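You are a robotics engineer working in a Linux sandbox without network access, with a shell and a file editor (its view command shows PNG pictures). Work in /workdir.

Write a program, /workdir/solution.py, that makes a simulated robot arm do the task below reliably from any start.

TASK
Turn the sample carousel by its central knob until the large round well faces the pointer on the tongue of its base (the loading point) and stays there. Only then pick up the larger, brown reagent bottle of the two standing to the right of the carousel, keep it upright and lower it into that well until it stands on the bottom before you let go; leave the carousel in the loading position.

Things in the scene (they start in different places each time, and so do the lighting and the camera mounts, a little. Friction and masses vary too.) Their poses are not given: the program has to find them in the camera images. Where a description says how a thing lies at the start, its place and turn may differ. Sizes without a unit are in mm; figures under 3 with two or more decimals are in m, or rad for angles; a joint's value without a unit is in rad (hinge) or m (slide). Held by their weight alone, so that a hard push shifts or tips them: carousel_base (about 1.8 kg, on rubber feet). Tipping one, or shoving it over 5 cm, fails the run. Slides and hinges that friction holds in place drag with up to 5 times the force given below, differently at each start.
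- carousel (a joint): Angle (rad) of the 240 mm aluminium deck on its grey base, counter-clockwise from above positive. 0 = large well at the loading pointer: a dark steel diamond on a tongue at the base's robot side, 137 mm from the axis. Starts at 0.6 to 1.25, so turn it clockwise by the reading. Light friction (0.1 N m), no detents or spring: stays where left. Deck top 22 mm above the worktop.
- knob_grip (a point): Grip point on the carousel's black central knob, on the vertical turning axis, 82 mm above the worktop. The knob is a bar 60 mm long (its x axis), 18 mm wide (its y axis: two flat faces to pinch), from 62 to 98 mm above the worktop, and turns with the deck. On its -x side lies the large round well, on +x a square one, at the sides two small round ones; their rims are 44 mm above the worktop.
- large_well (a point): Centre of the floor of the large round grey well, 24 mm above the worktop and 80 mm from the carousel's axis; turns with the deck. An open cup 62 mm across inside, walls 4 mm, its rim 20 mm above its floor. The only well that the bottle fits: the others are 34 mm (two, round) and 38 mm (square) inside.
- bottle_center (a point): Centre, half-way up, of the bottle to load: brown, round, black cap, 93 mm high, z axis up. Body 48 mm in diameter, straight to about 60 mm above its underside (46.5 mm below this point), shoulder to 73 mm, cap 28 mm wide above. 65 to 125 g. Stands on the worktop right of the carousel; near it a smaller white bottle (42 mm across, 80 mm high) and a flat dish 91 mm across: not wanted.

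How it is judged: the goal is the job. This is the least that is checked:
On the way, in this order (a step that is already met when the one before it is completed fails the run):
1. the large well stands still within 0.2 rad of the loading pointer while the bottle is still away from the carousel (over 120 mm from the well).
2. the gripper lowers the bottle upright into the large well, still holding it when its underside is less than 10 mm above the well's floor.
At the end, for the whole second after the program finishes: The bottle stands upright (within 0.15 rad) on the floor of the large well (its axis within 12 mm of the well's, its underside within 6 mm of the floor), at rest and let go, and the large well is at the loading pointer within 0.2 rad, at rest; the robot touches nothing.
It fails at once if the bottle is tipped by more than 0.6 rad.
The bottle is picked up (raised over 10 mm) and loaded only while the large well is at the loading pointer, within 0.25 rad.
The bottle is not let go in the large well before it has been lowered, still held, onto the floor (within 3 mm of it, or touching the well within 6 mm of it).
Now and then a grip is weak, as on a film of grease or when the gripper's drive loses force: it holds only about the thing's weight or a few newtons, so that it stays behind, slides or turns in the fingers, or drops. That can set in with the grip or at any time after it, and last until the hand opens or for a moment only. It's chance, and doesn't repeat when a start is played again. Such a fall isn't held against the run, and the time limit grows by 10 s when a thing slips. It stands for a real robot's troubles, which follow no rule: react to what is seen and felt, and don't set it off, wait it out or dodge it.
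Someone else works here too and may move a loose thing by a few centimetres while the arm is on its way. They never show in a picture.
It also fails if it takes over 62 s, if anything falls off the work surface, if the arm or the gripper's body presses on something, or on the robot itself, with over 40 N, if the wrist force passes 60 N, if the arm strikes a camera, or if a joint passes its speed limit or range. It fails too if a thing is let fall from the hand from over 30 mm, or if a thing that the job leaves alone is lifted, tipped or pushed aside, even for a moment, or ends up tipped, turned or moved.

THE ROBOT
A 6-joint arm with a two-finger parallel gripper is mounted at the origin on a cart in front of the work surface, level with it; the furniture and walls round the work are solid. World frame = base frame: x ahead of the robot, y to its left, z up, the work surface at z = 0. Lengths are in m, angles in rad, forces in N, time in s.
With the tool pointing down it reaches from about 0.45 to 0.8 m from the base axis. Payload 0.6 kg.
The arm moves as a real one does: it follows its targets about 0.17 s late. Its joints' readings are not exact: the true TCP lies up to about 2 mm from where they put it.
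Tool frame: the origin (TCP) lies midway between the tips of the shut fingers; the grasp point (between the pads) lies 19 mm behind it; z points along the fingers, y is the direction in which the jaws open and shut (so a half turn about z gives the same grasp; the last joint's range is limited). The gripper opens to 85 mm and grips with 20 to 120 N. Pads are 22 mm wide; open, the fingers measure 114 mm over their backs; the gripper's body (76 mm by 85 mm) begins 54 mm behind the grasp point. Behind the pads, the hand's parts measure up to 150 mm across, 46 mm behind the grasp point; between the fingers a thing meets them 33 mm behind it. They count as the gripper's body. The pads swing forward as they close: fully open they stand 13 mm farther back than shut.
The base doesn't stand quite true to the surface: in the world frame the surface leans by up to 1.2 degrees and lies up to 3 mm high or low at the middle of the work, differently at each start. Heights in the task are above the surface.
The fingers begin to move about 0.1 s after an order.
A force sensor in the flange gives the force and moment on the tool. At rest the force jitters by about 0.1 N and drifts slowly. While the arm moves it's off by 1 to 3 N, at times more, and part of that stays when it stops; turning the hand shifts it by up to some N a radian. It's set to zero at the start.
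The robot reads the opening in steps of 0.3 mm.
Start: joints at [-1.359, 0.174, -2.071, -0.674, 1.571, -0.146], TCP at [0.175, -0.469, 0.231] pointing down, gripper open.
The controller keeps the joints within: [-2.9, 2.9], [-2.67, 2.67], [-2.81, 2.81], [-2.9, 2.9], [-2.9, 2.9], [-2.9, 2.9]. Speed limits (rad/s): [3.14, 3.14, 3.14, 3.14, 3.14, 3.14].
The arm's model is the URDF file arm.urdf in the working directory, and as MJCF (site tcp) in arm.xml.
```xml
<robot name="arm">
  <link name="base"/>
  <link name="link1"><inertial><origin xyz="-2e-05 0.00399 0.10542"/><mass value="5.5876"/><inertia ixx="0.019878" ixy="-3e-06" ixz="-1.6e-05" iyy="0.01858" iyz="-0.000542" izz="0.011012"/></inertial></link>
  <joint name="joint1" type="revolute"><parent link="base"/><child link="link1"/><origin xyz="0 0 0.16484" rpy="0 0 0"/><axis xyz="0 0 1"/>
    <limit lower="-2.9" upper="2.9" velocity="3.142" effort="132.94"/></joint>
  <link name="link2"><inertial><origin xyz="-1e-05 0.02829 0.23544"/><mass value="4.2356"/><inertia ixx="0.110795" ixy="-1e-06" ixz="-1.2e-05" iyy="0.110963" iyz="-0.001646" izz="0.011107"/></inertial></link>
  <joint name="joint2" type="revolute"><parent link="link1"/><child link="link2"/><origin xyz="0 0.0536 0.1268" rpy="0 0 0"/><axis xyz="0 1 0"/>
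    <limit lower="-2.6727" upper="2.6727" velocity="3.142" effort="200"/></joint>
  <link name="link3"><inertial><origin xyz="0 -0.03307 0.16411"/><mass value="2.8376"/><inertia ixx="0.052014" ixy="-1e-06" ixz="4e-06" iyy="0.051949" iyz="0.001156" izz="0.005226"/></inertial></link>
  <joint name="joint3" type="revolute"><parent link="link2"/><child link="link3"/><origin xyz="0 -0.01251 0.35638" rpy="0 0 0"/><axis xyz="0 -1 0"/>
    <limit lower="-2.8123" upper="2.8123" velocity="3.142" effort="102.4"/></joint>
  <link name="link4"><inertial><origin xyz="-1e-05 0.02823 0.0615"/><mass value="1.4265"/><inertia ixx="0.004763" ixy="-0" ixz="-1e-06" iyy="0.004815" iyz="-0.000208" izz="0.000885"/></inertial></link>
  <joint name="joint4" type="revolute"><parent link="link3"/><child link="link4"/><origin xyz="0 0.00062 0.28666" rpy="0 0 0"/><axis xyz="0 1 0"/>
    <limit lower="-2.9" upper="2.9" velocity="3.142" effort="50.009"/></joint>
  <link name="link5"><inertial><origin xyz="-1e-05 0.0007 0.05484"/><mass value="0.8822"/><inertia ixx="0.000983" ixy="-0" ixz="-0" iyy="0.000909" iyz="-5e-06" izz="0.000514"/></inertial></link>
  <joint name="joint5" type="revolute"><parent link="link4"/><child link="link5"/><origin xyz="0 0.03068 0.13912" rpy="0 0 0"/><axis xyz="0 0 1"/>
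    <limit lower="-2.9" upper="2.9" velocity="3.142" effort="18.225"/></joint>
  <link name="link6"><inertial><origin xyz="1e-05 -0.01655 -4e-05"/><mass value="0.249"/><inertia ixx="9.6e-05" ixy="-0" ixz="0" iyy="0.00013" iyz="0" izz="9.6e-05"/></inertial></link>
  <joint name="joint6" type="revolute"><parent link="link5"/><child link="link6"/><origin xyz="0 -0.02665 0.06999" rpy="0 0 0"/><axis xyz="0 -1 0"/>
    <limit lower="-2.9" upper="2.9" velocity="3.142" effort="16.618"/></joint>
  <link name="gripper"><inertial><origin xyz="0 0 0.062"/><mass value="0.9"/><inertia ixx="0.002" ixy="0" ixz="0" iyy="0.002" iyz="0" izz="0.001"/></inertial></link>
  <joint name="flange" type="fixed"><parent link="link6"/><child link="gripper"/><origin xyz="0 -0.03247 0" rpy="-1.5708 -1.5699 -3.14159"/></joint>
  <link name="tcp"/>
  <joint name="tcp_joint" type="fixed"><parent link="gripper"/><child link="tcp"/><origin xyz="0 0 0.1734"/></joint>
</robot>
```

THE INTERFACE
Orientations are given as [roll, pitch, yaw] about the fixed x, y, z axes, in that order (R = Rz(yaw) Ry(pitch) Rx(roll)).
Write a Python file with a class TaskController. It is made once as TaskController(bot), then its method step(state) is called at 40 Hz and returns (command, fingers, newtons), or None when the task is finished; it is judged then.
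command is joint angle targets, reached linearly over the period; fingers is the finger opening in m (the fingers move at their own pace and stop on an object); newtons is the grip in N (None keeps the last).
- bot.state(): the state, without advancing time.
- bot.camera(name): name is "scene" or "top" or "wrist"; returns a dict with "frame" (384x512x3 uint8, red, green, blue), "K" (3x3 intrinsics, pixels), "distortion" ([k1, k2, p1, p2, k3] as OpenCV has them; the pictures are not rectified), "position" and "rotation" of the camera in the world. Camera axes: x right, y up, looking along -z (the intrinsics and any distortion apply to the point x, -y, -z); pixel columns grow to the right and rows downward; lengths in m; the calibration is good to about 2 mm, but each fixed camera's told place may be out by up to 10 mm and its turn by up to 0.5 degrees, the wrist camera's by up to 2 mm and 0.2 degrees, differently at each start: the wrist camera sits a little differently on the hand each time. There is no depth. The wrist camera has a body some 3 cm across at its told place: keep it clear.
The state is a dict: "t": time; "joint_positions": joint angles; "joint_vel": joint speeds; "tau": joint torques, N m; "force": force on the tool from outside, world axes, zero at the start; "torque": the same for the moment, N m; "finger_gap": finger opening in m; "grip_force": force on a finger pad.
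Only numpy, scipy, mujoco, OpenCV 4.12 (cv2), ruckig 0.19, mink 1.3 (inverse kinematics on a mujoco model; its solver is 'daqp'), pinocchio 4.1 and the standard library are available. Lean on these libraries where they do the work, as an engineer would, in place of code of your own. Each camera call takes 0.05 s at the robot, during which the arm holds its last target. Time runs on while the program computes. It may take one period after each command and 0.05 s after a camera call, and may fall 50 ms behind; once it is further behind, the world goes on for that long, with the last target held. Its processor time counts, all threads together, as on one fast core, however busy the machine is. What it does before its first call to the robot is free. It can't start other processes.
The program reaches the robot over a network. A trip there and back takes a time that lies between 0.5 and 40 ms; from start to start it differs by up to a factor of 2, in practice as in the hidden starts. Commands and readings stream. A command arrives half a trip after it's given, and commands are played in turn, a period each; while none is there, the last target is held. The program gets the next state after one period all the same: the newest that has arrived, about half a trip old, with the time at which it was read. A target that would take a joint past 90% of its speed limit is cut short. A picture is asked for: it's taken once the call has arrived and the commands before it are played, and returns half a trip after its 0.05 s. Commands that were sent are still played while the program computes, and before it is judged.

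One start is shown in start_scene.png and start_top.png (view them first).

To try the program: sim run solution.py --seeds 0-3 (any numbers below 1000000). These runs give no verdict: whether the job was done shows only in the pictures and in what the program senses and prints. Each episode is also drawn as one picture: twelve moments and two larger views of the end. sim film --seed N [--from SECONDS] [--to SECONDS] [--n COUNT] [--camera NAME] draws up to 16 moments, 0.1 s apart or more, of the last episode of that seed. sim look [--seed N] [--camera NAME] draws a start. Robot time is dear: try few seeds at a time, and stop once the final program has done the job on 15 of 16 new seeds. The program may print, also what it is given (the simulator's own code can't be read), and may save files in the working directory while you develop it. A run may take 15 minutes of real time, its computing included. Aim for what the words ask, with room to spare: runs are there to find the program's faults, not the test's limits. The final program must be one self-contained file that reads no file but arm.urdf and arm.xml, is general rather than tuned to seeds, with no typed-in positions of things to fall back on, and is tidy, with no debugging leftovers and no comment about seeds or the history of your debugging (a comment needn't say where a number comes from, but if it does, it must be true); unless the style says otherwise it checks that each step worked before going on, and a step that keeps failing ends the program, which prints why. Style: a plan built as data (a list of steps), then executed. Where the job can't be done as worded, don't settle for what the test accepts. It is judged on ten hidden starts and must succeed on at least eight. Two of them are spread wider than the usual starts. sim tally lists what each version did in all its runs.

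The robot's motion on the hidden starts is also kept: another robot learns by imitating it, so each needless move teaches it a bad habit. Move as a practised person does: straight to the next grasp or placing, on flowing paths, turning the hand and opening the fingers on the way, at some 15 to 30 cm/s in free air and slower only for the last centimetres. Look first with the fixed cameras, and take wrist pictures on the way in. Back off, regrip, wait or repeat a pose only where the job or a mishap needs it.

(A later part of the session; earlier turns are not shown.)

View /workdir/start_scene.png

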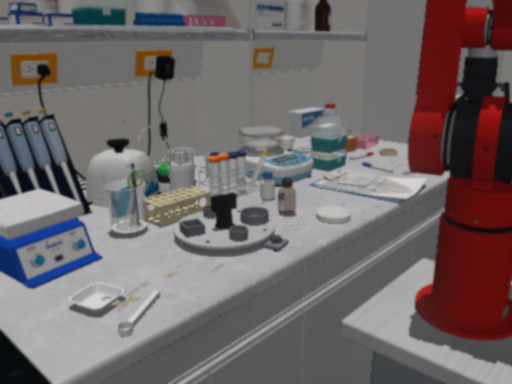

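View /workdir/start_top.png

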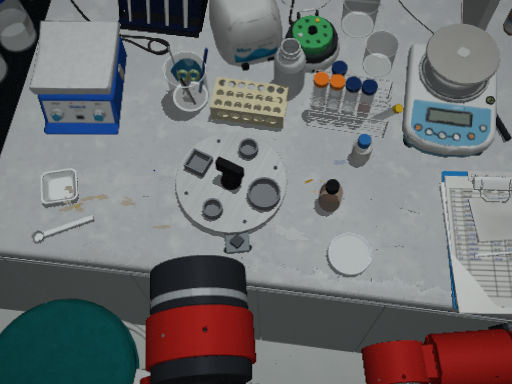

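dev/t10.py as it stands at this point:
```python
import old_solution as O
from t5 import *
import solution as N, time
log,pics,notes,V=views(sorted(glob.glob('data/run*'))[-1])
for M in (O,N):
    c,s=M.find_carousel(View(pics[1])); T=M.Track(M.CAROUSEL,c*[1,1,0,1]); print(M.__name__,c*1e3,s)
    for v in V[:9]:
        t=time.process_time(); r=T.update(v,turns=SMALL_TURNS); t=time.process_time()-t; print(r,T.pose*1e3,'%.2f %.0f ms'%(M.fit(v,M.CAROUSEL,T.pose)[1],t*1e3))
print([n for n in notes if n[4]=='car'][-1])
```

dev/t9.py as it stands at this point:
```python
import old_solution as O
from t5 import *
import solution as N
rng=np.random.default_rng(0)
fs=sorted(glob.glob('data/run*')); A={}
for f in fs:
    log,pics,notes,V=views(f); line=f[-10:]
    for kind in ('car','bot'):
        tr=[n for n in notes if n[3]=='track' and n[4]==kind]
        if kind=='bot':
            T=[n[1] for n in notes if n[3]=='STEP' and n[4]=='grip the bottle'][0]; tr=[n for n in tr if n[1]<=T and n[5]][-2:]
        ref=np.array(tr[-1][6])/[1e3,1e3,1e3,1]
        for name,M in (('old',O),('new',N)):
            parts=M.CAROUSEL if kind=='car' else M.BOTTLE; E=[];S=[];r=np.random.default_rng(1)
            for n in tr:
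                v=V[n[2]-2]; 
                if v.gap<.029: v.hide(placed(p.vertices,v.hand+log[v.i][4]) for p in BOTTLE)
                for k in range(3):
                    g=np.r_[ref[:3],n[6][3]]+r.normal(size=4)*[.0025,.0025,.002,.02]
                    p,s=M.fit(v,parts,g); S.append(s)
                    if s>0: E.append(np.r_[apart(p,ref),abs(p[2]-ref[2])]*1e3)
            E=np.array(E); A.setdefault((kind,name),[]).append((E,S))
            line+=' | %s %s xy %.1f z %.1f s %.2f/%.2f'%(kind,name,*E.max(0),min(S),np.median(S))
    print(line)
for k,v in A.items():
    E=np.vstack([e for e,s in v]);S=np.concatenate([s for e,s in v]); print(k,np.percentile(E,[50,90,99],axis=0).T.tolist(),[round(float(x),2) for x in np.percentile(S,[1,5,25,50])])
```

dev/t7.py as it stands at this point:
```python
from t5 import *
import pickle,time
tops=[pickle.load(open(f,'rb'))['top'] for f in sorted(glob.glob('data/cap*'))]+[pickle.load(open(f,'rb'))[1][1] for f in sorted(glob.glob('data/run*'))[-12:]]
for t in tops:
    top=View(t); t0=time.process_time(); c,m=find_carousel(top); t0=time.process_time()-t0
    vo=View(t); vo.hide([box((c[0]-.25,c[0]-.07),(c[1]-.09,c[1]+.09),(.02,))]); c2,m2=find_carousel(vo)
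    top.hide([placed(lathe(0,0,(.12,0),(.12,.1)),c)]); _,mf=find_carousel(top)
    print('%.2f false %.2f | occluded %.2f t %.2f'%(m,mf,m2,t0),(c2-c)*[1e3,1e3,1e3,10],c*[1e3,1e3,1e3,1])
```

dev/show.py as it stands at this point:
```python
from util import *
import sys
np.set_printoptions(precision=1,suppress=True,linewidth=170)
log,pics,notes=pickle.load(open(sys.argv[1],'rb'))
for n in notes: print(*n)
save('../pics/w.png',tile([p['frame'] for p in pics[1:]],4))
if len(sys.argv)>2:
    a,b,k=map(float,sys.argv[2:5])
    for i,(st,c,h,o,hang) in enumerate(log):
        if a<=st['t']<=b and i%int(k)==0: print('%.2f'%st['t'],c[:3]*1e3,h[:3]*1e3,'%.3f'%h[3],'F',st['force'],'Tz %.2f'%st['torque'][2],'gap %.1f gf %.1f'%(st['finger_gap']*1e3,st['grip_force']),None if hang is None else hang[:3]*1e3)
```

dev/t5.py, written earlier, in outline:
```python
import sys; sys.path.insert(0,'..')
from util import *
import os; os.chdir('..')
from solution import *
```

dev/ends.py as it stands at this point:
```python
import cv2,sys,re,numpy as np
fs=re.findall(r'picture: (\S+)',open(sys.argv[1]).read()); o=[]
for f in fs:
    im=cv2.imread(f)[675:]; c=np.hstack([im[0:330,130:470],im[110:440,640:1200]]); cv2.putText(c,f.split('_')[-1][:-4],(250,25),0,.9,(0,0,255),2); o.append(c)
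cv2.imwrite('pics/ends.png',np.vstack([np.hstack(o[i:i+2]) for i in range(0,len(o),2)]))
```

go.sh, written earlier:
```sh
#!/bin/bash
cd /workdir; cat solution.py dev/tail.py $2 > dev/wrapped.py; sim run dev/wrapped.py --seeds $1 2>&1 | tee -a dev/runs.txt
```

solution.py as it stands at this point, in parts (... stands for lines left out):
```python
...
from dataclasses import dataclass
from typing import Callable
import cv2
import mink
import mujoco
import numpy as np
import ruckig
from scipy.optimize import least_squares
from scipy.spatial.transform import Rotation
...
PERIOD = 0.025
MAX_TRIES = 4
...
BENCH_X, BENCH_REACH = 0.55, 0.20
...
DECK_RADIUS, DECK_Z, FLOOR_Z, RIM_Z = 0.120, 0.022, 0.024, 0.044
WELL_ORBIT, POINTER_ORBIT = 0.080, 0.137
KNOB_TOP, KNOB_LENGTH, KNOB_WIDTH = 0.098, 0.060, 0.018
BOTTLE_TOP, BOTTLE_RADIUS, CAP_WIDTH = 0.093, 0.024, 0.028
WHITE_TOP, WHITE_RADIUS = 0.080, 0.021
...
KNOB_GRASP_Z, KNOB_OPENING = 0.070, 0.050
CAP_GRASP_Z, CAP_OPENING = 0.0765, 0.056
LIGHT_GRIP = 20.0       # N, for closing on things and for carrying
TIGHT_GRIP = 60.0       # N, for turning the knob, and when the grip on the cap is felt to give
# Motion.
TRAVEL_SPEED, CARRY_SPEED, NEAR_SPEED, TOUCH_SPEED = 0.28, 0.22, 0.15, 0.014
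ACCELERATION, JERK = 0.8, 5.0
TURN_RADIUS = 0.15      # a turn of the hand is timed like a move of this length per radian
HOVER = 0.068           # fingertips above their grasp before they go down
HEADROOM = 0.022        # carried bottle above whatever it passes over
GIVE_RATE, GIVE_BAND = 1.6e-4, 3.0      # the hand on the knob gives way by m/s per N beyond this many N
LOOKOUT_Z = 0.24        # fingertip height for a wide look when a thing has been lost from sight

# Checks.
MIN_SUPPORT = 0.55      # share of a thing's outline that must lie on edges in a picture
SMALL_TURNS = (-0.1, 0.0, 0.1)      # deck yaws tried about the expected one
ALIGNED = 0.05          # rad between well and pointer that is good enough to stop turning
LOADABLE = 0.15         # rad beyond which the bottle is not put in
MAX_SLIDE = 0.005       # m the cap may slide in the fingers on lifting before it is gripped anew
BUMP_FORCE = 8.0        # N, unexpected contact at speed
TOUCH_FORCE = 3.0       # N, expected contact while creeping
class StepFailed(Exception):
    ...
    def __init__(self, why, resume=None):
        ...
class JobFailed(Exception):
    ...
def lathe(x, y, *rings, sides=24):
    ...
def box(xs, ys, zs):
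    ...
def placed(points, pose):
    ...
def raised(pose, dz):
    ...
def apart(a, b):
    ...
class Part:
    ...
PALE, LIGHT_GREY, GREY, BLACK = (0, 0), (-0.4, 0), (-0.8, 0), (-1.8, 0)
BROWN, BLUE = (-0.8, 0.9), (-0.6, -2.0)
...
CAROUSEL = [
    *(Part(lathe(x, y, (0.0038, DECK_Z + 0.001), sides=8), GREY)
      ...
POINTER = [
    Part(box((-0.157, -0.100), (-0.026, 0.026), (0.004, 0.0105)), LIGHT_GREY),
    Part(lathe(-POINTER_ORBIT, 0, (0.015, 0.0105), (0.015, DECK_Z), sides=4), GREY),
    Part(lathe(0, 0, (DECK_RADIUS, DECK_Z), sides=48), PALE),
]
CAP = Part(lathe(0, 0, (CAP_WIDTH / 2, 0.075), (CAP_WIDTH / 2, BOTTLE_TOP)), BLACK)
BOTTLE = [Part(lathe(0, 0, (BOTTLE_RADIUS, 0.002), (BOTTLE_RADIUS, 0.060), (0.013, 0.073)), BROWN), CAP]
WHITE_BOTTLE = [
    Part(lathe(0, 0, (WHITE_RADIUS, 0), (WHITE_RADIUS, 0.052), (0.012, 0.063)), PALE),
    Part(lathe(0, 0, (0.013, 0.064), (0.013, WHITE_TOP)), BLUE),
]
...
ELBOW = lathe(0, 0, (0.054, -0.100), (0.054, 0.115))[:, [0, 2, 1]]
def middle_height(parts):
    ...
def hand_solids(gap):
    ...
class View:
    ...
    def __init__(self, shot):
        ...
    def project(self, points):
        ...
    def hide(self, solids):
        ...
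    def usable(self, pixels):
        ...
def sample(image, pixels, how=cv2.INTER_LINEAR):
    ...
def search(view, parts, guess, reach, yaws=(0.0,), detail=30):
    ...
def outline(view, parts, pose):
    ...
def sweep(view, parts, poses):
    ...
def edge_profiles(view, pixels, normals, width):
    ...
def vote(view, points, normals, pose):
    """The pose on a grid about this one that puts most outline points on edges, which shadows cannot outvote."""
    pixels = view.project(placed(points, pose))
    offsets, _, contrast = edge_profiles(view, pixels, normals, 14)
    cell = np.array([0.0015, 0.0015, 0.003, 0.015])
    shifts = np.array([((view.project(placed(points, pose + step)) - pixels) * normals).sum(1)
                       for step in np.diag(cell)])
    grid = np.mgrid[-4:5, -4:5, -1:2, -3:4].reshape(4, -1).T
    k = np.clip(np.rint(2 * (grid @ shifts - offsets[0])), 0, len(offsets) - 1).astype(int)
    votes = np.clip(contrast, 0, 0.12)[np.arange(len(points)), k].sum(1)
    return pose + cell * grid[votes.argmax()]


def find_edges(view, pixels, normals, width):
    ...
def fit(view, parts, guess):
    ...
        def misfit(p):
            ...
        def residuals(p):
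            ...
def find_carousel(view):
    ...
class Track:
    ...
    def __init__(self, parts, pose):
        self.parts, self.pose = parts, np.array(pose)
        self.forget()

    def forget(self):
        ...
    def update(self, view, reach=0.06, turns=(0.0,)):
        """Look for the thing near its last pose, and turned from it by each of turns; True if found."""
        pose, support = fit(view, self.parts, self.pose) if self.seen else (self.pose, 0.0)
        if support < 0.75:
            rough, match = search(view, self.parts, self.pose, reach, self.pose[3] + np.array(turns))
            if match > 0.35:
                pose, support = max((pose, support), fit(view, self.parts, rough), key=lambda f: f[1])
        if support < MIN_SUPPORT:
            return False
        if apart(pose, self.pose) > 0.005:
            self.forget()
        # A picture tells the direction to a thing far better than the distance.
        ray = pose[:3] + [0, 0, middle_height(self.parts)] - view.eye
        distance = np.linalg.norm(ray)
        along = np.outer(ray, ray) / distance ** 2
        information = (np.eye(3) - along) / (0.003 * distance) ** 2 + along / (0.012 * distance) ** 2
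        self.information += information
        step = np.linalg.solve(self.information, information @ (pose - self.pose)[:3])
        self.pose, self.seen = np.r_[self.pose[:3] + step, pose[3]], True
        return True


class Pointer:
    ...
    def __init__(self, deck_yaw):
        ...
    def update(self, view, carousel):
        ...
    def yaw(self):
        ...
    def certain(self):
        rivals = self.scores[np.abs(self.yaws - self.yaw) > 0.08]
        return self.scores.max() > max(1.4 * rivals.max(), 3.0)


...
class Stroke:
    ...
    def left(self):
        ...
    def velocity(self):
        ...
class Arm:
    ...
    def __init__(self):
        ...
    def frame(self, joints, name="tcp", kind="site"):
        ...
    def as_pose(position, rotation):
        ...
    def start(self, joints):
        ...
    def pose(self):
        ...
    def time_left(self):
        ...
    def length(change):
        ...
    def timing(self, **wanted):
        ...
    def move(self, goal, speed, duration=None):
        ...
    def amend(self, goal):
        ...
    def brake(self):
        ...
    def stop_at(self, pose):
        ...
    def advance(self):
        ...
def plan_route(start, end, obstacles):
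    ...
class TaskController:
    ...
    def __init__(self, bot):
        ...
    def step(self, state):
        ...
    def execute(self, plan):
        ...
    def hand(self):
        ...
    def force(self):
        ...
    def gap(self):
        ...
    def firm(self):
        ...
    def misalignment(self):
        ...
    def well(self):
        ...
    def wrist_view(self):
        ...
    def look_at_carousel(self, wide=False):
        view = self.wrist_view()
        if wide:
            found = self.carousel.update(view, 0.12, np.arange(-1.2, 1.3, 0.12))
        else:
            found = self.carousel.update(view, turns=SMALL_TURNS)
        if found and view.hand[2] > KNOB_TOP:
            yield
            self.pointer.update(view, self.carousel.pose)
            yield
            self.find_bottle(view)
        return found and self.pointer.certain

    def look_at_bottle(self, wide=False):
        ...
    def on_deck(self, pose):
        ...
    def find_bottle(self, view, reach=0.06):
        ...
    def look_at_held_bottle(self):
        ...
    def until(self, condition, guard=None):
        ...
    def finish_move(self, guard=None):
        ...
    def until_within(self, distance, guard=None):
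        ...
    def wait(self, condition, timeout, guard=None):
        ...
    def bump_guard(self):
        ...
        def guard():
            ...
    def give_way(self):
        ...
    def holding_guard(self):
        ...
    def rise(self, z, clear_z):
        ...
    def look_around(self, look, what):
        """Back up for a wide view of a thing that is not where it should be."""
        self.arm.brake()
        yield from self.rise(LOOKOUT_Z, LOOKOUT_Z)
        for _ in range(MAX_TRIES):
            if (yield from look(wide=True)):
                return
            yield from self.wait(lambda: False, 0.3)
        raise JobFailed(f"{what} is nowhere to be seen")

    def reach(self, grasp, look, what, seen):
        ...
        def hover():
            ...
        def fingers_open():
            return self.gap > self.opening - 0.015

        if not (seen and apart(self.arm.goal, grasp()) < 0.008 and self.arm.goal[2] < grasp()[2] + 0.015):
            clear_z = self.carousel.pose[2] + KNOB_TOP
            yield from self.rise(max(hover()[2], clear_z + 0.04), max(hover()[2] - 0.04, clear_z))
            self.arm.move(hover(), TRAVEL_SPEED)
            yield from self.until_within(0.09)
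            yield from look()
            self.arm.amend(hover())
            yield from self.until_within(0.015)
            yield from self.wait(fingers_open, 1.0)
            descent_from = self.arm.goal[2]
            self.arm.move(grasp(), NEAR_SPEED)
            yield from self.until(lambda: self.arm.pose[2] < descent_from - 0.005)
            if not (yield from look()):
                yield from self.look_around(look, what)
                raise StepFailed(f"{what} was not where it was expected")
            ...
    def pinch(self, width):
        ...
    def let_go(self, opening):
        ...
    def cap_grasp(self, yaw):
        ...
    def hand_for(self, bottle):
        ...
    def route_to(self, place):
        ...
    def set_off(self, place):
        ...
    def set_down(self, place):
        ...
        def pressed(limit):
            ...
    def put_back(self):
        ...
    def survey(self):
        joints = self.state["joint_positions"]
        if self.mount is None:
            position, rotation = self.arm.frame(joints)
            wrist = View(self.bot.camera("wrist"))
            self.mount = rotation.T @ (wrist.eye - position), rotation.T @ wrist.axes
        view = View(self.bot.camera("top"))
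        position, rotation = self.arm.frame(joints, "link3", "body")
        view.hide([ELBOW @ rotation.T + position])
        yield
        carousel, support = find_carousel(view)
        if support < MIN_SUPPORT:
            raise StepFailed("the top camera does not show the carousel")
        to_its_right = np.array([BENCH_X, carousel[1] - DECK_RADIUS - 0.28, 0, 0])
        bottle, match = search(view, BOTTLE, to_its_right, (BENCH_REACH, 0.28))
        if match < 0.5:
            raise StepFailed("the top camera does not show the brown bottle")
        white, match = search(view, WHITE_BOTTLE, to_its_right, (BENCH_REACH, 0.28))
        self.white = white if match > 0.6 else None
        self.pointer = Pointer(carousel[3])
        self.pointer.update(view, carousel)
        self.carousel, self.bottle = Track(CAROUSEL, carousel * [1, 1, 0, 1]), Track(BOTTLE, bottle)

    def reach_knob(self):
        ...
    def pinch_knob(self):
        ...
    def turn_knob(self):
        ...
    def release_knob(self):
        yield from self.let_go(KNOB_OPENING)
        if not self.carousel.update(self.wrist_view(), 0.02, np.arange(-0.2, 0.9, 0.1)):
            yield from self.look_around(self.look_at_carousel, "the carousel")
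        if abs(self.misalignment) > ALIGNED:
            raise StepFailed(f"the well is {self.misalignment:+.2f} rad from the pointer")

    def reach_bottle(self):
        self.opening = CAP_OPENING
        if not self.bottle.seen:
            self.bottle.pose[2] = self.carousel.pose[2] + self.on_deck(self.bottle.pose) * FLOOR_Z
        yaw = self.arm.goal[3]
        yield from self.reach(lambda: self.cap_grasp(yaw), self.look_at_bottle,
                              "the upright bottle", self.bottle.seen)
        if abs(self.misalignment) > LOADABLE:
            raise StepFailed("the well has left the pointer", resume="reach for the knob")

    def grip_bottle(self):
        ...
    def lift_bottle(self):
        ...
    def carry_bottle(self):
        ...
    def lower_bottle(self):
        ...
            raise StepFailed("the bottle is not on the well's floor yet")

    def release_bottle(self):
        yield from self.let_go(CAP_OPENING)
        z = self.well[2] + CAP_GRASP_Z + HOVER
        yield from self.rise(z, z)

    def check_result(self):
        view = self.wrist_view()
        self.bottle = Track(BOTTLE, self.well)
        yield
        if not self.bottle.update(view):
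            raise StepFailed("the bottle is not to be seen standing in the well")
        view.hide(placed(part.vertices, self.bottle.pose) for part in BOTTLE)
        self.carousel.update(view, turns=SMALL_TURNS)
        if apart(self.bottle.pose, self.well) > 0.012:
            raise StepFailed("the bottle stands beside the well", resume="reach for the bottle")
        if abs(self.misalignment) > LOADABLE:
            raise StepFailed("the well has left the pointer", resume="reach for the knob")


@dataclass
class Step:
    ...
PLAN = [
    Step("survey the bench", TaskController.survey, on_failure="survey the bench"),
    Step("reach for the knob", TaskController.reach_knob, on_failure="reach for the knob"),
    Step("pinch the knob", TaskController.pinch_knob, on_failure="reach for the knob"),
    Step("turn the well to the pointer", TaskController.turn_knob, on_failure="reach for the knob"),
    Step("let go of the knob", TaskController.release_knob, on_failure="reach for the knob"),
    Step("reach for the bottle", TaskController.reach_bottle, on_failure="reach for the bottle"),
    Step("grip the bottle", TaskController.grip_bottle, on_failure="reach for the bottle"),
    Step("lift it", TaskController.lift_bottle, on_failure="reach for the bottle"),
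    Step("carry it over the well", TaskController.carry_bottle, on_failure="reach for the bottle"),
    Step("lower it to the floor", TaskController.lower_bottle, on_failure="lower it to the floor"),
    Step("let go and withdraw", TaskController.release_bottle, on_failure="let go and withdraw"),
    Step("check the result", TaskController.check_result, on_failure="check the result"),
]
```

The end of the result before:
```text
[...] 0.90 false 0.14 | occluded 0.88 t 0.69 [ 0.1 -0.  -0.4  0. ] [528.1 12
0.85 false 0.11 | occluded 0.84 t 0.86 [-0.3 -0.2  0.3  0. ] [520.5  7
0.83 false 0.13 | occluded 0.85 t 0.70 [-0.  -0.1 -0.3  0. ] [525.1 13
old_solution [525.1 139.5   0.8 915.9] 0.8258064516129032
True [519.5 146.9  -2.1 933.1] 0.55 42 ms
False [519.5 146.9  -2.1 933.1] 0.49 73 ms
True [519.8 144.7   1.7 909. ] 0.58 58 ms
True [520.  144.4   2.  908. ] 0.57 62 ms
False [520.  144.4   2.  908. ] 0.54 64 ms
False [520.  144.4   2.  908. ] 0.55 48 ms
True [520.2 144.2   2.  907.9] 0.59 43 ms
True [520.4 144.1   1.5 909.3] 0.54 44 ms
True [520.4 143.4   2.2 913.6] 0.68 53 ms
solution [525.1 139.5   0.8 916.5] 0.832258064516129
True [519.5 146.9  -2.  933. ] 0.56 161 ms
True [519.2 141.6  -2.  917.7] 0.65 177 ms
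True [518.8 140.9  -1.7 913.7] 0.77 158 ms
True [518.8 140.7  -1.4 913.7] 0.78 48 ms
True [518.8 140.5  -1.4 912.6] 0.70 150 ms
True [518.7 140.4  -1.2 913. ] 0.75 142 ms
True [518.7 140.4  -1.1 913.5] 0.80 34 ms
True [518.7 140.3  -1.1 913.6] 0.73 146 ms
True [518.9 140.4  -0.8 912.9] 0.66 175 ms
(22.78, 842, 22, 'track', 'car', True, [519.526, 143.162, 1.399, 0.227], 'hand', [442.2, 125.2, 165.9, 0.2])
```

```bash
cd /workdir; python - <<'E'
s=open('solution.py').read()
def rep(a,b):
    global s
    assert s.count(a)==1,a
    s=s.replace(a,b)
rep('''    """The pose on a grid about this one that puts most outline points on edges, which shadows cannot outvote."""
''','''    """The pose on a grid about this one that puts most outline points on edges.

    Weak edges count as much as strong ones, so that hard shadows beside a thing do not draw it off."""
    stride = len(points) // 150 + 1
    points, normals = points[::stride], normals[::stride]
''')
rep('''    k = np.clip(np.rint(2 * (grid @ shifts - offsets[0])), 0, len(offsets) - 1).astype(int)
    votes = np.clip(contrast, 0, 0.12)[np.arange(len(points)), k].sum(1)
''','''    moved = np.einsum("gk,kp->gp", grid.astype(np.float32), shifts.astype(np.float32))
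    k = np.clip(2 * (moved - np.float32(offsets[0])) + 0.5, 0, len(offsets) - 1).astype(np.int32)
    votes = np.clip(contrast, 0, 0.12).take(k + len(offsets) * np.arange(len(points), dtype=np.int32)).sum(1)
''')
rep("if support < 0.75:","if support < 0.7:")
open('solution.py','w').write(s)
E
cd dev; python t10.py | tail -11; python t9.py | tail -4;  python t7.py | cut -c1-70 | head -5; cd ..; dev/go.sh 212,19; cd dev;  python show.py $(grep -A5 '^seed 212' runs.txt | grep -o '/workdir/data/run_[0-9]*.pkl' | tail -1) | grep car
```

```text
solution [525.1 139.5   0.8 916.5] 0.832258064516129
True [519.5 146.9  -2.  933. ] 0.56 23 ms
True [519.2 141.6  -2.  917.7] 0.65 33 ms
True [518.8 140.9  -1.7 913.7] 0.77 32 ms
True [518.8 140.7  -1.3 913.5] 0.78 8 ms
True [518.8 140.5  -1.4 912.6] 0.70 35 ms
True [518.7 140.4  -1.3 912.1] 0.75 10 ms
True [518.7 140.4  -1.1 913.4] 0.78 8 ms
True [518.7 140.3  -1.1 913.6] 0.73 9 ms
True [518.8 140.4  -0.9 912.9] 0.67 34 ms
(22.78, 842, 22, 'track', 'car', True, [519.526, 143.162, 1.399, 0.227], 'hand', [442.2, 125.2, 165.9, 0.2])
('car', 'old') [[0.6671358637042932, 1.7123788889341016, 3.82464526256902], [0.46918968971075536, 2.116602745205657, 4.63954656907059]] [0.38, 0.51, 0.71, 0.79]
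('car', 'new') [[0.6867060689108859, 2.269030194929139, 3.984551502015856], [0.5057353711976671, 2.1795054070241835, 4.422860535721024]] [0.39, 0.54, 0.72, 0.79]
('bot', 'old') [[0.5824189790084228, 1.1708487117243034, 1.8666319683680652], [1.2238690936670282, 2.5238490033138206, 3.8136678864757787]] [0.77, 0.82, 0.87, 0.91]
('bot', 'new') [[0.5828258444634636, 1.1853806078852769, 1.7563158882443872], [1.2719283851574466, 2.598396611317133, 4.249082650058888]] [0.76, 0.81, 0.87, 0.91]
0.85 false 0.11 | occluded 0.82 t 0.22 [-0.5 -0.2  0.8 -0. ] [535.9 19
0.84 false 0.15 | occluded 0.81 t 0.22 [ 0.2 -0.  -0.6  0. ] [579.6 17
0.78 false 0.12 | occluded 0.74 t 0.21 [-0.3 -0.2  0.   0. ] [532.7 15
0.89 false 0.15 | occluded 0.88 t 0.22 [-0.2  0.2  1.1 -0. ] [528.4 12
0.90 false 0.13 | occluded 0.91 t 0.23 [-1.3 -0.4  2.2  0. ] [543.4  4
seed 212: ran (21.85 s, 0.25 s of it while the program computed)
  peaks (forces smoothed over 0.04 s; joint_speed as a share of its limit): {'wrist_N': 12.08, 'joint_speed': 0.32}
  printed:
    5.0 s, 'reach for the knob' failed: the carousel with its pointer was not where it was expected
    7.5 s, 'reach for the knob' failed: the carousel with its pointer was not where it was expected
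    Done at 20.5 s.
    /workdir/data/run_1799226017212.pkl misalign 0.011 pointer 14.3/9.9 bottle-well [ 0.9  0.7 -2.9]
seed 19: ran (15.74 s, 0.29 s of it while the program computed)
  peaks (forces smoothed over 0.04 s; joint_speed as a share of its limit): {'wrist_N': 10.73, 'joint_speed': 0.32}
  printed:
    Done at 14.3 s.
    /workdir/data/run_1799226007861.pkl misalign 0.010 pointer 5.4/1.7 bottle-well [-0.8  2.1 -1.7]
seed 19 drawn, picture: /workdir/pics/film_69_19.png
seed 212 drawn, picture: /workdir/pics/film_69_212.png
2 run
Traceback (most recent call last):
  File "/workdir/dev/show.py", line 4, in <module>
    log,pics,notes=pickle.load(open(sys.argv[1],'rb'))
                                    ~~~~~~~~^^^
IndexError: list index out of range
```

```bash
cd /workdir/dev; python show.py ../data/run_1799226017212.pkl | grep -E 'car|STEP' | head -24; cat > t11.py <<'E'
from t5 import *
import sys
np.set_printoptions(precision=3)
ims=[]
for f in ['data/run_1799226017212.pkl','data/run_1799226007861.pkl']:
    log,pics,notes,V=views(f)
    tr=[n for n in notes if n[3]=='track' and n[4]=='car' and n[5] and n[8][2]>98]
    top=View(pics[1]); c,_=find_carousel(top)
    for v,pose in [(top,c)]+[(V[n[2]-2],np.array(n[6])/[1e3,1e3,1e3,1]) for n in tr[:7]]:
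        p=Pointer(c[3]); p.update(v,pose); r=np.where(np.abs(p.yaws-p.yaw)>.08,p.scores,-9)
        print('%6.3f %4.1f rival %6.3f %3.1f'%(p.yaw,p.scores.max(),p.yaws[r.argmax()],r.max()))
        q=np.r_[pose[:3],p.yaw]; im=cv2.resize(v.frame,None,fx=4,fy=4,interpolation=2)
        for u in v.project(placed(outline(v,POINTER,q)[0],q)): cv2.circle(im,tuple(((u+.5)*4-.5).round().astype(int).tolist()),2,(255,0,0),-1)
        u=(v.project(placed([-.137,0,.02],q))*4).astype(int); ims.append(cv2.getRectSubPix(im,(440,360),(float(u[0]),float(u[1]))))
save('pics/a.png',tile(ims,4))
E
python t11.py
```

View /workdir/pics/a.png

```text
0.0 0 -1 STEP survey the bench
0.13 1 1 STEP reach for the knob
2.83 99 2 track car False [524.996, 139.492, 0.0, 0.916] hand [459.4, 25.0, 155.6, 0.5]
3.42 120 3 track car True [519.535, 141.404, -0.928, 0.918] hand [519.8, 130.9, 139.1, 0.9]
4.51 161 4 track car True [519.038, 140.793, -0.665, 0.914] hand [525.4, 139.4, 234.8, 0.9]
4.92 175 5 track car True [518.848, 140.541, -0.489, 0.913] hand [524.7, 139.4, 239.3, 0.9]
5.03 177 5 STEP reach for the knob
5.31 188 6 track car True [518.802, 140.443, -0.393, 0.912] hand [526.1, 139.7, 239.3, 0.9]
5.95 211 7 track car True [518.841, 140.425, -0.505, 0.913] hand [519.5, 140.3, 146.0, 0.9]
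7.03 252 8 track car True [518.772, 140.368, -0.363, 0.913] hand [519.3, 140.5, 234.9, 0.9]
7.44 266 9 track car True [518.73, 140.332, -0.256, 0.914] hand [518.5, 140.4, 239.3, 0.9]
7.55 268 9 STEP reach for the knob
7.8 278 10 track car True [518.718, 140.307, -0.311, 0.914] hand [519.7, 140.6, 239.8, 0.9]
8.43 301 11 track car True [518.753, 140.294, -0.41, 0.913] hand [518.9, 140.4, 148.7, 0.9]
9.12 326 12 track car True [518.85, 140.323, -0.406, 0.913] hand [519.2, 140.5, 73.8, 0.9]
9.12 326 12 STEP pinch the knob
9.53 340 12 STEP turn the well to the pointer
10.72 388 12 STEP let go of the knob
10.97 398 13 track car True [518.899, 140.739, 0.439, 0.209] hand [518.3, 140.9, 70.1, 0.2]
10.97 398 13 STEP reach for the bottle
14.53 530 16 STEP grip the bottle
14.85 543 16 STEP lift it
15.32 559 17 STEP carry it over the well
17.72 655 18 track car True [518.978, 141.213, 1.281, 0.214] hand [444.2, 80.4, 180.8, 0.2]
 0.198  2.9 rival  0.286 0.5
-0.154  1.1 rival -0.034 0.7
 0.046  1.9 rival  0.198 1.6
 0.198  2.7 rival  0.054 1.7
 0.198  1.8 rival  0.062 1.6
 0.406  0.8 rival -0.282 0.6
 0.182  2.2 rival  0.062 1.5
 0.198  2.9 rival -0.010 1.8
-0.300  5.6 rival -0.188 1.4
-0.332  0.7 rival -0.436 0.6
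-0.308  6.3 rival -0.228 3.2
```

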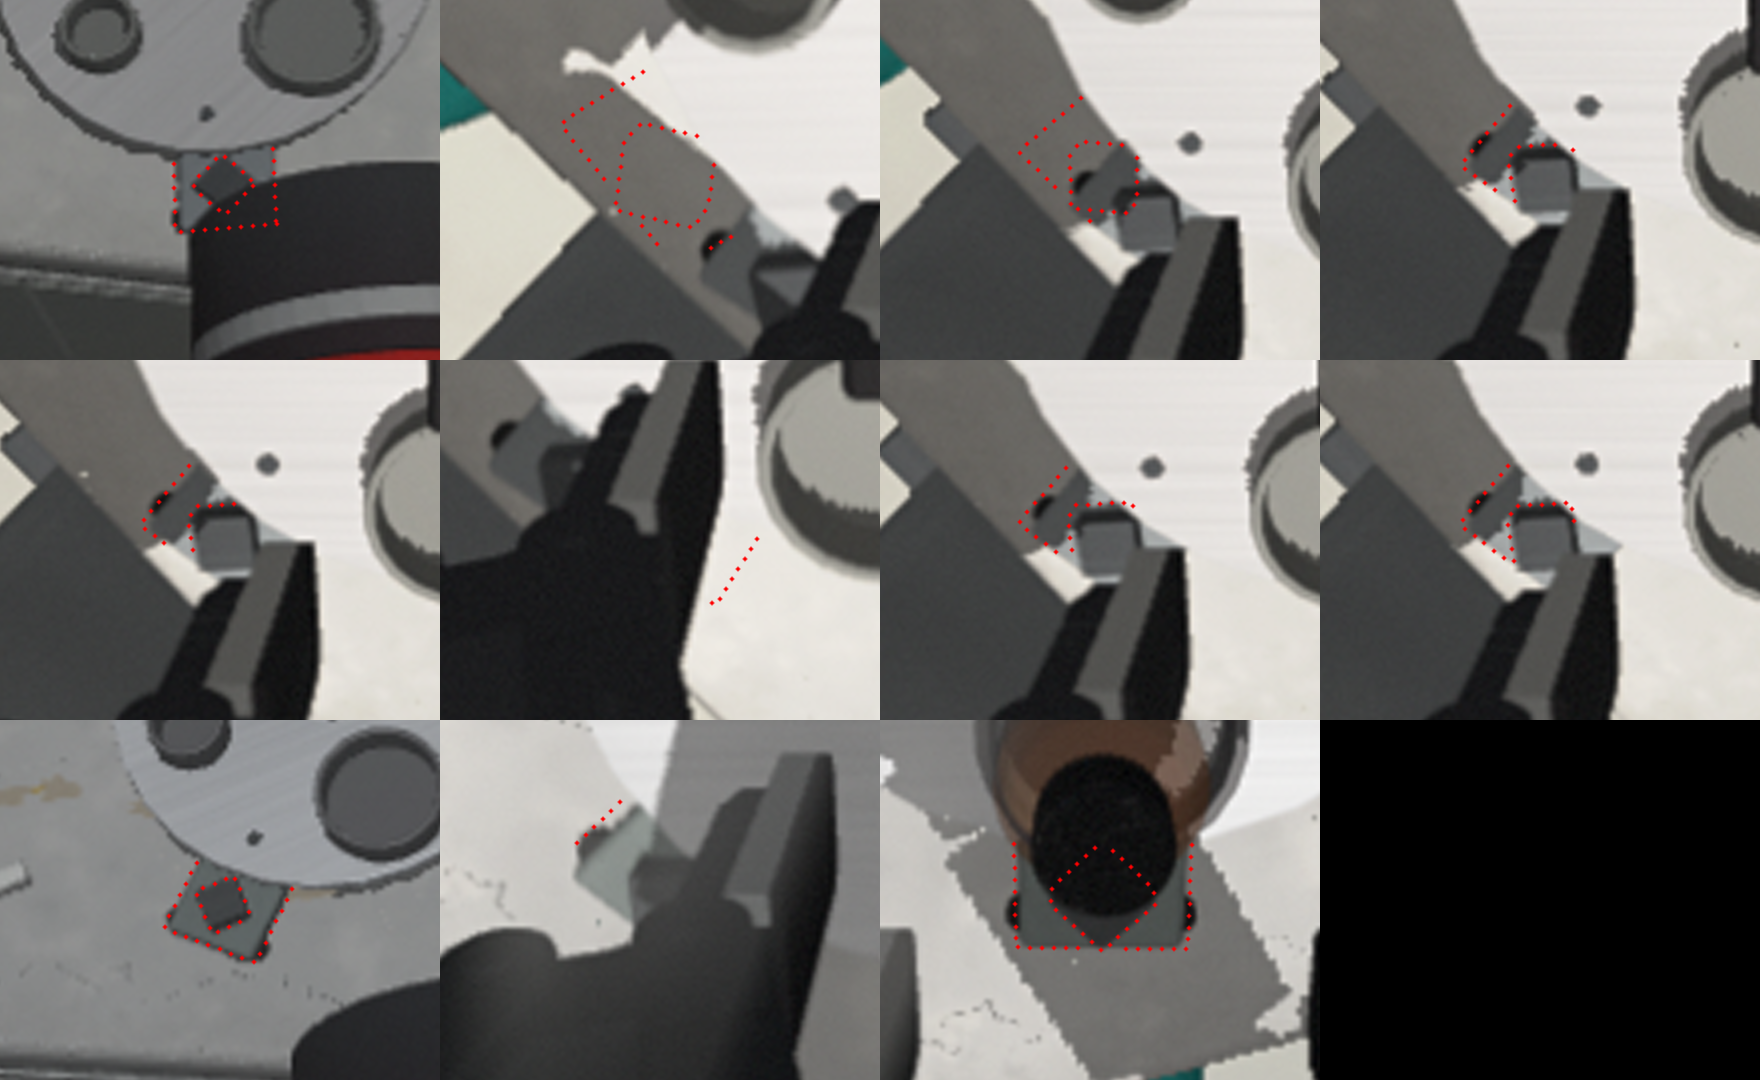

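```bash
cd /workdir; python - <<'E'
s=open('solution.py').read()
def rep(a,b):
    global s
    assert s.count(a)==1,a
    s=s.replace(a,b)
rep('''        self.parts, self.pose = parts, np.array(pose)
''','''        self.parts, self.pose = parts, np.array(pose)
        self.last_fit = None    # pose and support in the latest picture alone
''')
rep('''        if support < MIN_SUPPORT:
            return False''','''        self.last_fit = pose, support
        if support < MIN_SUPPORT:
            return False''')
rep('''        if found and view.hand[2] > KNOB_TOP:
            yield
            self.pointer.update(view, self.carousel.pose)
''','''        pose, support = self.carousel.last_fit
        if support > 0.35 and view.hand[2] > KNOB_TOP:      # even a blurred picture shows where the pointer is
            yield
            self.pointer.update(view, pose)
''')
rep("rivals.max(), 3.0)","rivals.max(), 2.5)")
rep('''        """Back up for a wide view of a thing that is not where it should be."""
        self.arm.brake()
        yield from self.rise(LOOKOUT_Z, LOOKOUT_Z)
''','''        """Go up, and back so that the fingers hide less, for a wide view of a thing that has been lost."""
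        self.arm.brake()
        yield from self.rise(LOOKOUT_Z, LOOKOUT_Z - 0.08)
        back = np.clip(np.hypot(*self.arm.goal[:2]) - NEAREST_REACH, 0.0, 0.08)
        self.arm.move(np.r_[placed([-back, 0, 0], self.arm.goal)[:2], LOOKOUT_Z, self.arm.goal[3]], NEAR_SPEED)
        yield from self.finish_move()
''')
rep('''LOOKOUT_Z = ''','''NEAREST_REACH = 0.43    # from the base axis; the hand does not back in further for a look
LOOKOUT_Z = ''')
rep('''                raise StepFailed(f"{what} was not where it was expected")''','''                raise StepFailed(f"{what} could not be made out on the way in")''')
open('solution.py','w').write(s)
t=open('dev/f_faults.py').read()
t+='''
_c=Pointer.certain.fget
Pointer.certain=property(lambda p:_c(p) and not(_F.get('k')=='nopointer' and _cur.hand[2]<.2 and not _F.get('p')))
_la=_TC.look_around
def _la2(s,*a):
    _F['p']=1; yield from _la(s,*a)
_TC.look_around=_la2
'''
open('dev/f_faults.py','w').write(t)
E
dev/go.sh 212; touch dev/q/1_nopointer dev/q/2_knob dev/q/3_lost; dev/go.sh 21-23 dev/f_faults.py
```

```text
seed 212: ran (16.81 s, 0.18 s of it while the program computed)
  peaks (forces smoothed over 0.04 s; joint_speed as a share of its limit): {'wrist_N': 8.57, 'joint_speed': 0.31}
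  printed:
    Done at 15.5 s.
    /workdir/data/run_1799226089101.pkl misalign 0.014 pointer 6.6/3.0 bottle-well [ 1.5  0.7 -2.6]
seed 212 drawn, picture: /workdir/pics/film_70_212.png
1 run
seed 21: ran (17.68 s, 0.19 s of it while the program computed)
  peaks (forces smoothed over 0.04 s; joint_speed as a share of its limit): {'wrist_N': 9.41, 'joint_speed': 0.33}
  printed:
    FAULT knob
    5.3 s, 'let go of the knob' failed: the well is +0.71 rad from the pointer
    Done at 16.4 s.
    /workdir/data/run_1799226121066.pkl misalign 0.014 pointer 14.1/4.3 bottle-well [ 0.6  0.3 -1.2]
seed 22: ran (17.34 s, 0.24 s of it while the program computed)
  peaks (forces smoothed over 0.04 s; joint_speed as a share of its limit): {'wrist_N': 16.58, 'joint_speed': 0.32}
  printed:
    FAULT lost
    8.9 s, 'reach for the bottle' failed: the upright bottle could not be made out on the way in
    Done at 16.0 s.
    /workdir/data/run_1799226123762.pkl misalign 0.012 pointer 15.1/2.4 bottle-well [ 0.8  0.2 -2.8]
seed 23: ran (17.54 s, 0.2 s of it while the program computed)
  peaks (forces smoothed over 0.04 s; joint_speed as a share of its limit): {'wrist_N': 15.17, 'joint_speed': 0.32}; upsets: ['reagent_bottle was moved 27 mm at 1.8 s']
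  printed:
    FAULT nopointer
    5.0 s, 'reach for the knob' failed: the carousel with its pointer could not be made out on the way in
    Done at 16.2 s.
    /workdir/data/run_1799226121867.pkl misalign 0.009 pointer 30.3/13.8 bottle-well [ 0.7  1.  -1.2]
seed 21 drawn, picture: /workdir/pics/film_73_21.png
seed 22 drawn, picture: /workdir/pics/film_73_22.png
seed 23 drawn, picture: /workdir/pics/film_73_23.png
3 run
```

```bash
cd /workdir; awk 'length>120' solution.py; sim run solution.py --seeds 300-307 > dev/final4.txt; grep -v drawn dev/final4.txt | grep -v printed; python dev/ends.py dev/final4.txt
```

View /workdir/pics/ends.png

```text
seed 300: ran (15.47 s, 0.21 s of it while the program computed)
  peaks (forces smoothed over 0.04 s; joint_speed as a share of its limit): {'wrist_N': 24.01, 'joint_speed': 0.32}; upsets: ['reagent_bottle was moved 15 mm at 7.3 s']
    Done at 14.2 s.
seed 301: ran (15.32 s, 0.21 s of it while the program computed)
  peaks (forces smoothed over 0.04 s; joint_speed as a share of its limit): {'wrist_N': 12.61, 'joint_speed': 0.36}; upsets: ['reagent_bottle was moved 23 mm at 2.0 s']
    13.8 s, 'check the result' failed: the bottle is not to be seen standing in the well
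    13.9 s, 'check the result' failed: the bottle is not to be seen standing in the well
    13.9 s, 'check the result' failed: the bottle is not to be seen standing in the well
    14.0 s, 'check the result' failed: the bottle is not to be seen standing in the well
    Giving up: 'check the result' failed 4 times.
seed 302: ran (16.54 s, 0.23 s of it while the program computed)
  peaks (forces smoothed over 0.04 s; joint_speed as a share of its limit): {'wrist_N': 11.0, 'joint_speed': 0.32}; upsets: ['reagent_bottle was moved 35 mm at 7.8 s']
    Done at 15.2 s.
seed 303: ran (14.42 s, 0.25 s of it while the program computed)
  peaks (forces smoothed over 0.04 s; joint_speed as a share of its limit): {'wrist_N': 14.08, 'joint_speed': 0.32}
    Done at 13.1 s.
seed 304: ran (15.24 s, 0.2 s of it while the program computed)
  peaks (forces smoothed over 0.04 s; joint_speed as a share of its limit): {'wrist_N': 6.42, 'joint_speed': 0.32}
    Done at 13.9 s.
seed 305: ran (15.52 s, 0.16 s of it while the program computed)
  peaks (forces smoothed over 0.04 s; joint_speed as a share of its limit): {'wrist_N': 7.07, 'joint_speed': 0.31}; upsets: ['reagent_bottle was moved 32 mm at 1.7 s']
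    Done at 14.2 s.
seed 306: ran (16.23 s, 0.26 s of it while the program computed)
  peaks (forces smoothed over 0.04 s; joint_speed as a share of its limit): {'wrist_N': 14.57, 'joint_speed': 0.32}; upsets: ['reagent_bottle was moved 31 mm at 2.2 s']
    Done at 14.9 s.
seed 307: ran (14.73 s, 0.24 s of it while the program computed)
  peaks (forces smoothed over 0.04 s; joint_speed as a share of its limit): {'wrist_N': 12.89, 'joint_speed': 0.32}
    Done at 13.4 s.
8 run
```

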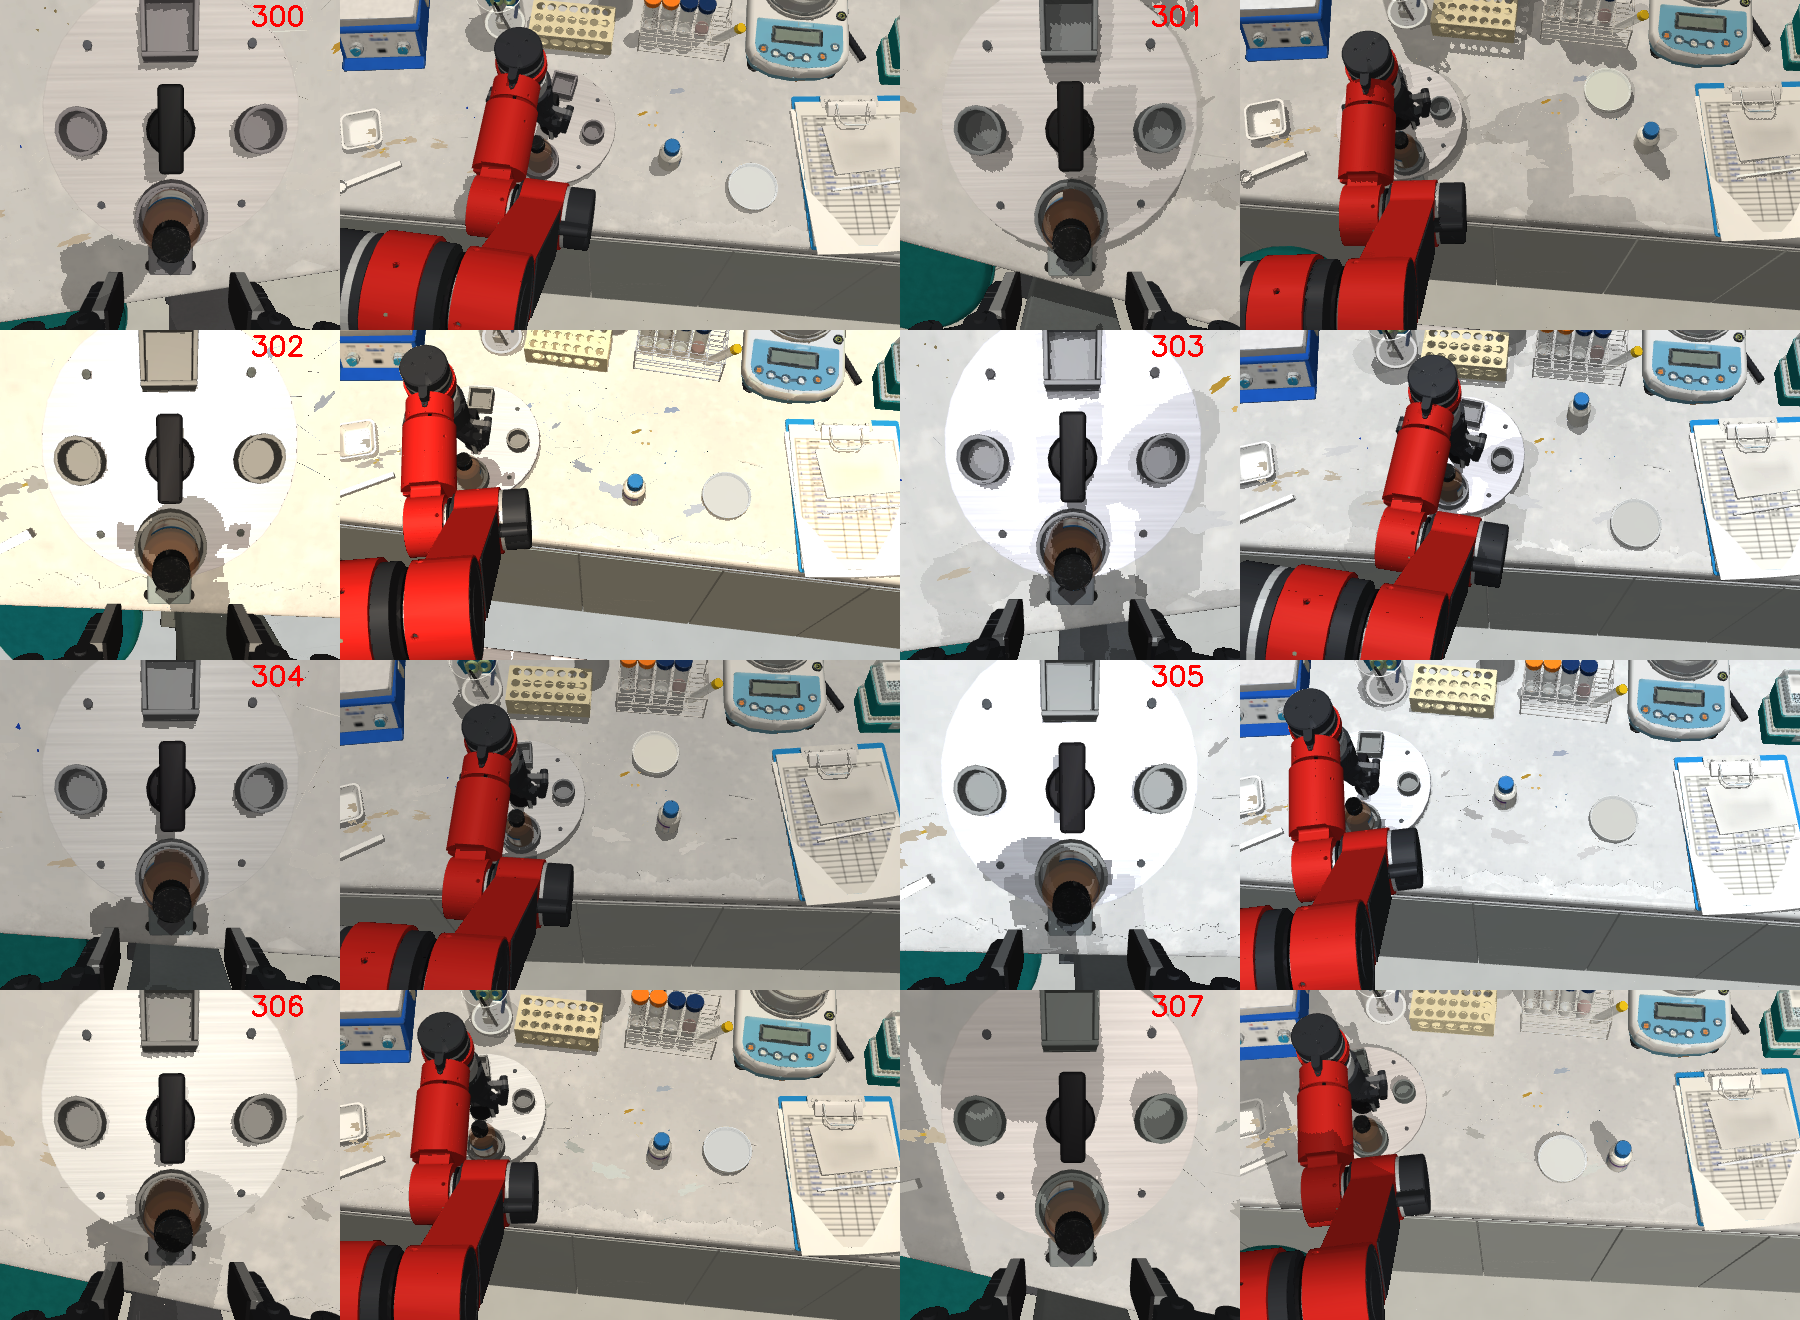

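```bash
cd /workdir; python - <<'E'
s=open('solution.py').read()
i=s.index('    def check_result');j=s.index('        if abs(self.misalignment)',i)
s=s[:i]+'''    def check_result(self):
        view = self.wrist_view()
        yield
        # Only the cap is looked for: the glass does not stand out against the well.
        pose, support = fit(view, [CAP], self.well)
        if support < MIN_SUPPORT or np.linalg.norm((pose - self.well)[:3]) > 0.010:
            raise StepFailed("the bottle is not to be seen standing in the well")
        self.bottle = Track(BOTTLE, pose)
        view.hide(placed(part.vertices, pose) for part in BOTTLE)
        self.carousel.update(view, turns=SMALL_TURNS)
'''+s[j:]
open('solution.py','w').write(s)
E
dev/go.sh 301; cd dev; cat > t12.py <<'E'
from t5 import *
for f in sorted(glob.glob('data/run*')):
    log,pics,notes,V=views(f)
    c=np.array([n for n in notes if n[3]=='track' and n[4]=='car'][-1][6])/[1e3,1e3,1e3,1]; w=np.r_[placed([-.08,0,.024],c),0]
    p,s=fit(V[-1],[CAP],w); print(f[-10:],'%.2f'%s,(p-w)[:3]*1e3,end=' ;')
E
python t12.py
```

```text
seed 301: ran (15.07 s, 0.19 s of it while the program computed)
  peaks (forces smoothed over 0.04 s; joint_speed as a share of its limit): {'wrist_N': 12.4, 'joint_speed': 0.34}; upsets: ['reagent_bottle was moved 23 mm at 1.9 s']
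  printed:
    Done at 13.8 s.
    /workdir/data/run_1799226255944.pkl misalign 0.009 pointer 12.1/4.0 bottle-well [ 2.   0.6 -1. ]
seed 301 drawn, picture: /workdir/pics/film_82_301.png
1 run
276106.pkl 0.98 [ 0.7  0.2 -2.4] ;278302.pkl 0.93 [-0.3  0.3 -3.2] ;384412.pkl 0.93 [ 0.4  0.  -2.5] ;386053.pkl 1.00 [-1.8 -0.1 -4.1] ;392326.pkl 0.98 [-0.9 -1.6 -1.5] ;397442.pkl 0.98 [-1.3 -1.8 -4.2] ;415355.pkl 0.98 [-0.5 -0.4 -2.5] ;418315.pkl 1.00 [-0.6 -0.2 -2.7] ;422731.pkl 1.00 [-0.6  0.  -2.4] ;439439.pkl 1.00 [ 0.7 -0.5 -4. ] ;643207.pkl 1.00 [ 0.5  0.4 -3.1] ;645234.pkl 0.95 [-0.4  0.7 -4. ] ;654272.pkl 0.19 [-3.5 -7.5  0. ] ;670111.pkl 1.00 [ 0.7 -2.  -3.3] ;680273.pkl 0.19 [ 5.5  2.  -0. ] ;680615.pkl 0.98 [-0.4 -2.1 -3.6] ;684925.pkl 1.00 [ 1.8  0.2 -1.6] ;896021.pkl 0.91 [ 1.5  0.1 -2.3] ;896072.pkl 1.00 [ 0.4 -2.5 -2.4] ;902727.pkl 0.91 [ 0.4  0.2 -4.3] ;911381.pkl 0.95 [ 1.5 -0.3 -3.2] ;307584.pkl 1.00 [ 0.9 -0.8 -1.4] ;312632.pkl 0.91 [-0.3 -0.6 -2.3] ;383178.pkl 0.98 [ 0.6 -0.8 -2.2] ;384378.pkl 0.93 [-0.1 -0.5 -2.5] ;385282.pkl 0.95 [-0.6 -0.2 -3.1] ;386570.pkl 1.00 [-0.1 -0.  -2.2] ;705644.pkl 0.95 [ 1.   0.3 -4.5] ;007861.pkl 1.00 [-0.9  2.  -2.4] ;017212.pkl 0.98 [ 0.5  0.7 -3.6] ;089101.pkl 1.00 [ 1.1  0.7 -3.4] ;121066.pkl 1.00 [ 0.6  0.5 -1.7] ;121867.pkl 0.93 [-0.5  1.5 -3.9] ;123762.pkl 1.00 [ 0.6  0.4 -3.5] ;255944.pkl 0.74 [ 2.1  0.6 -1.2] ;
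```

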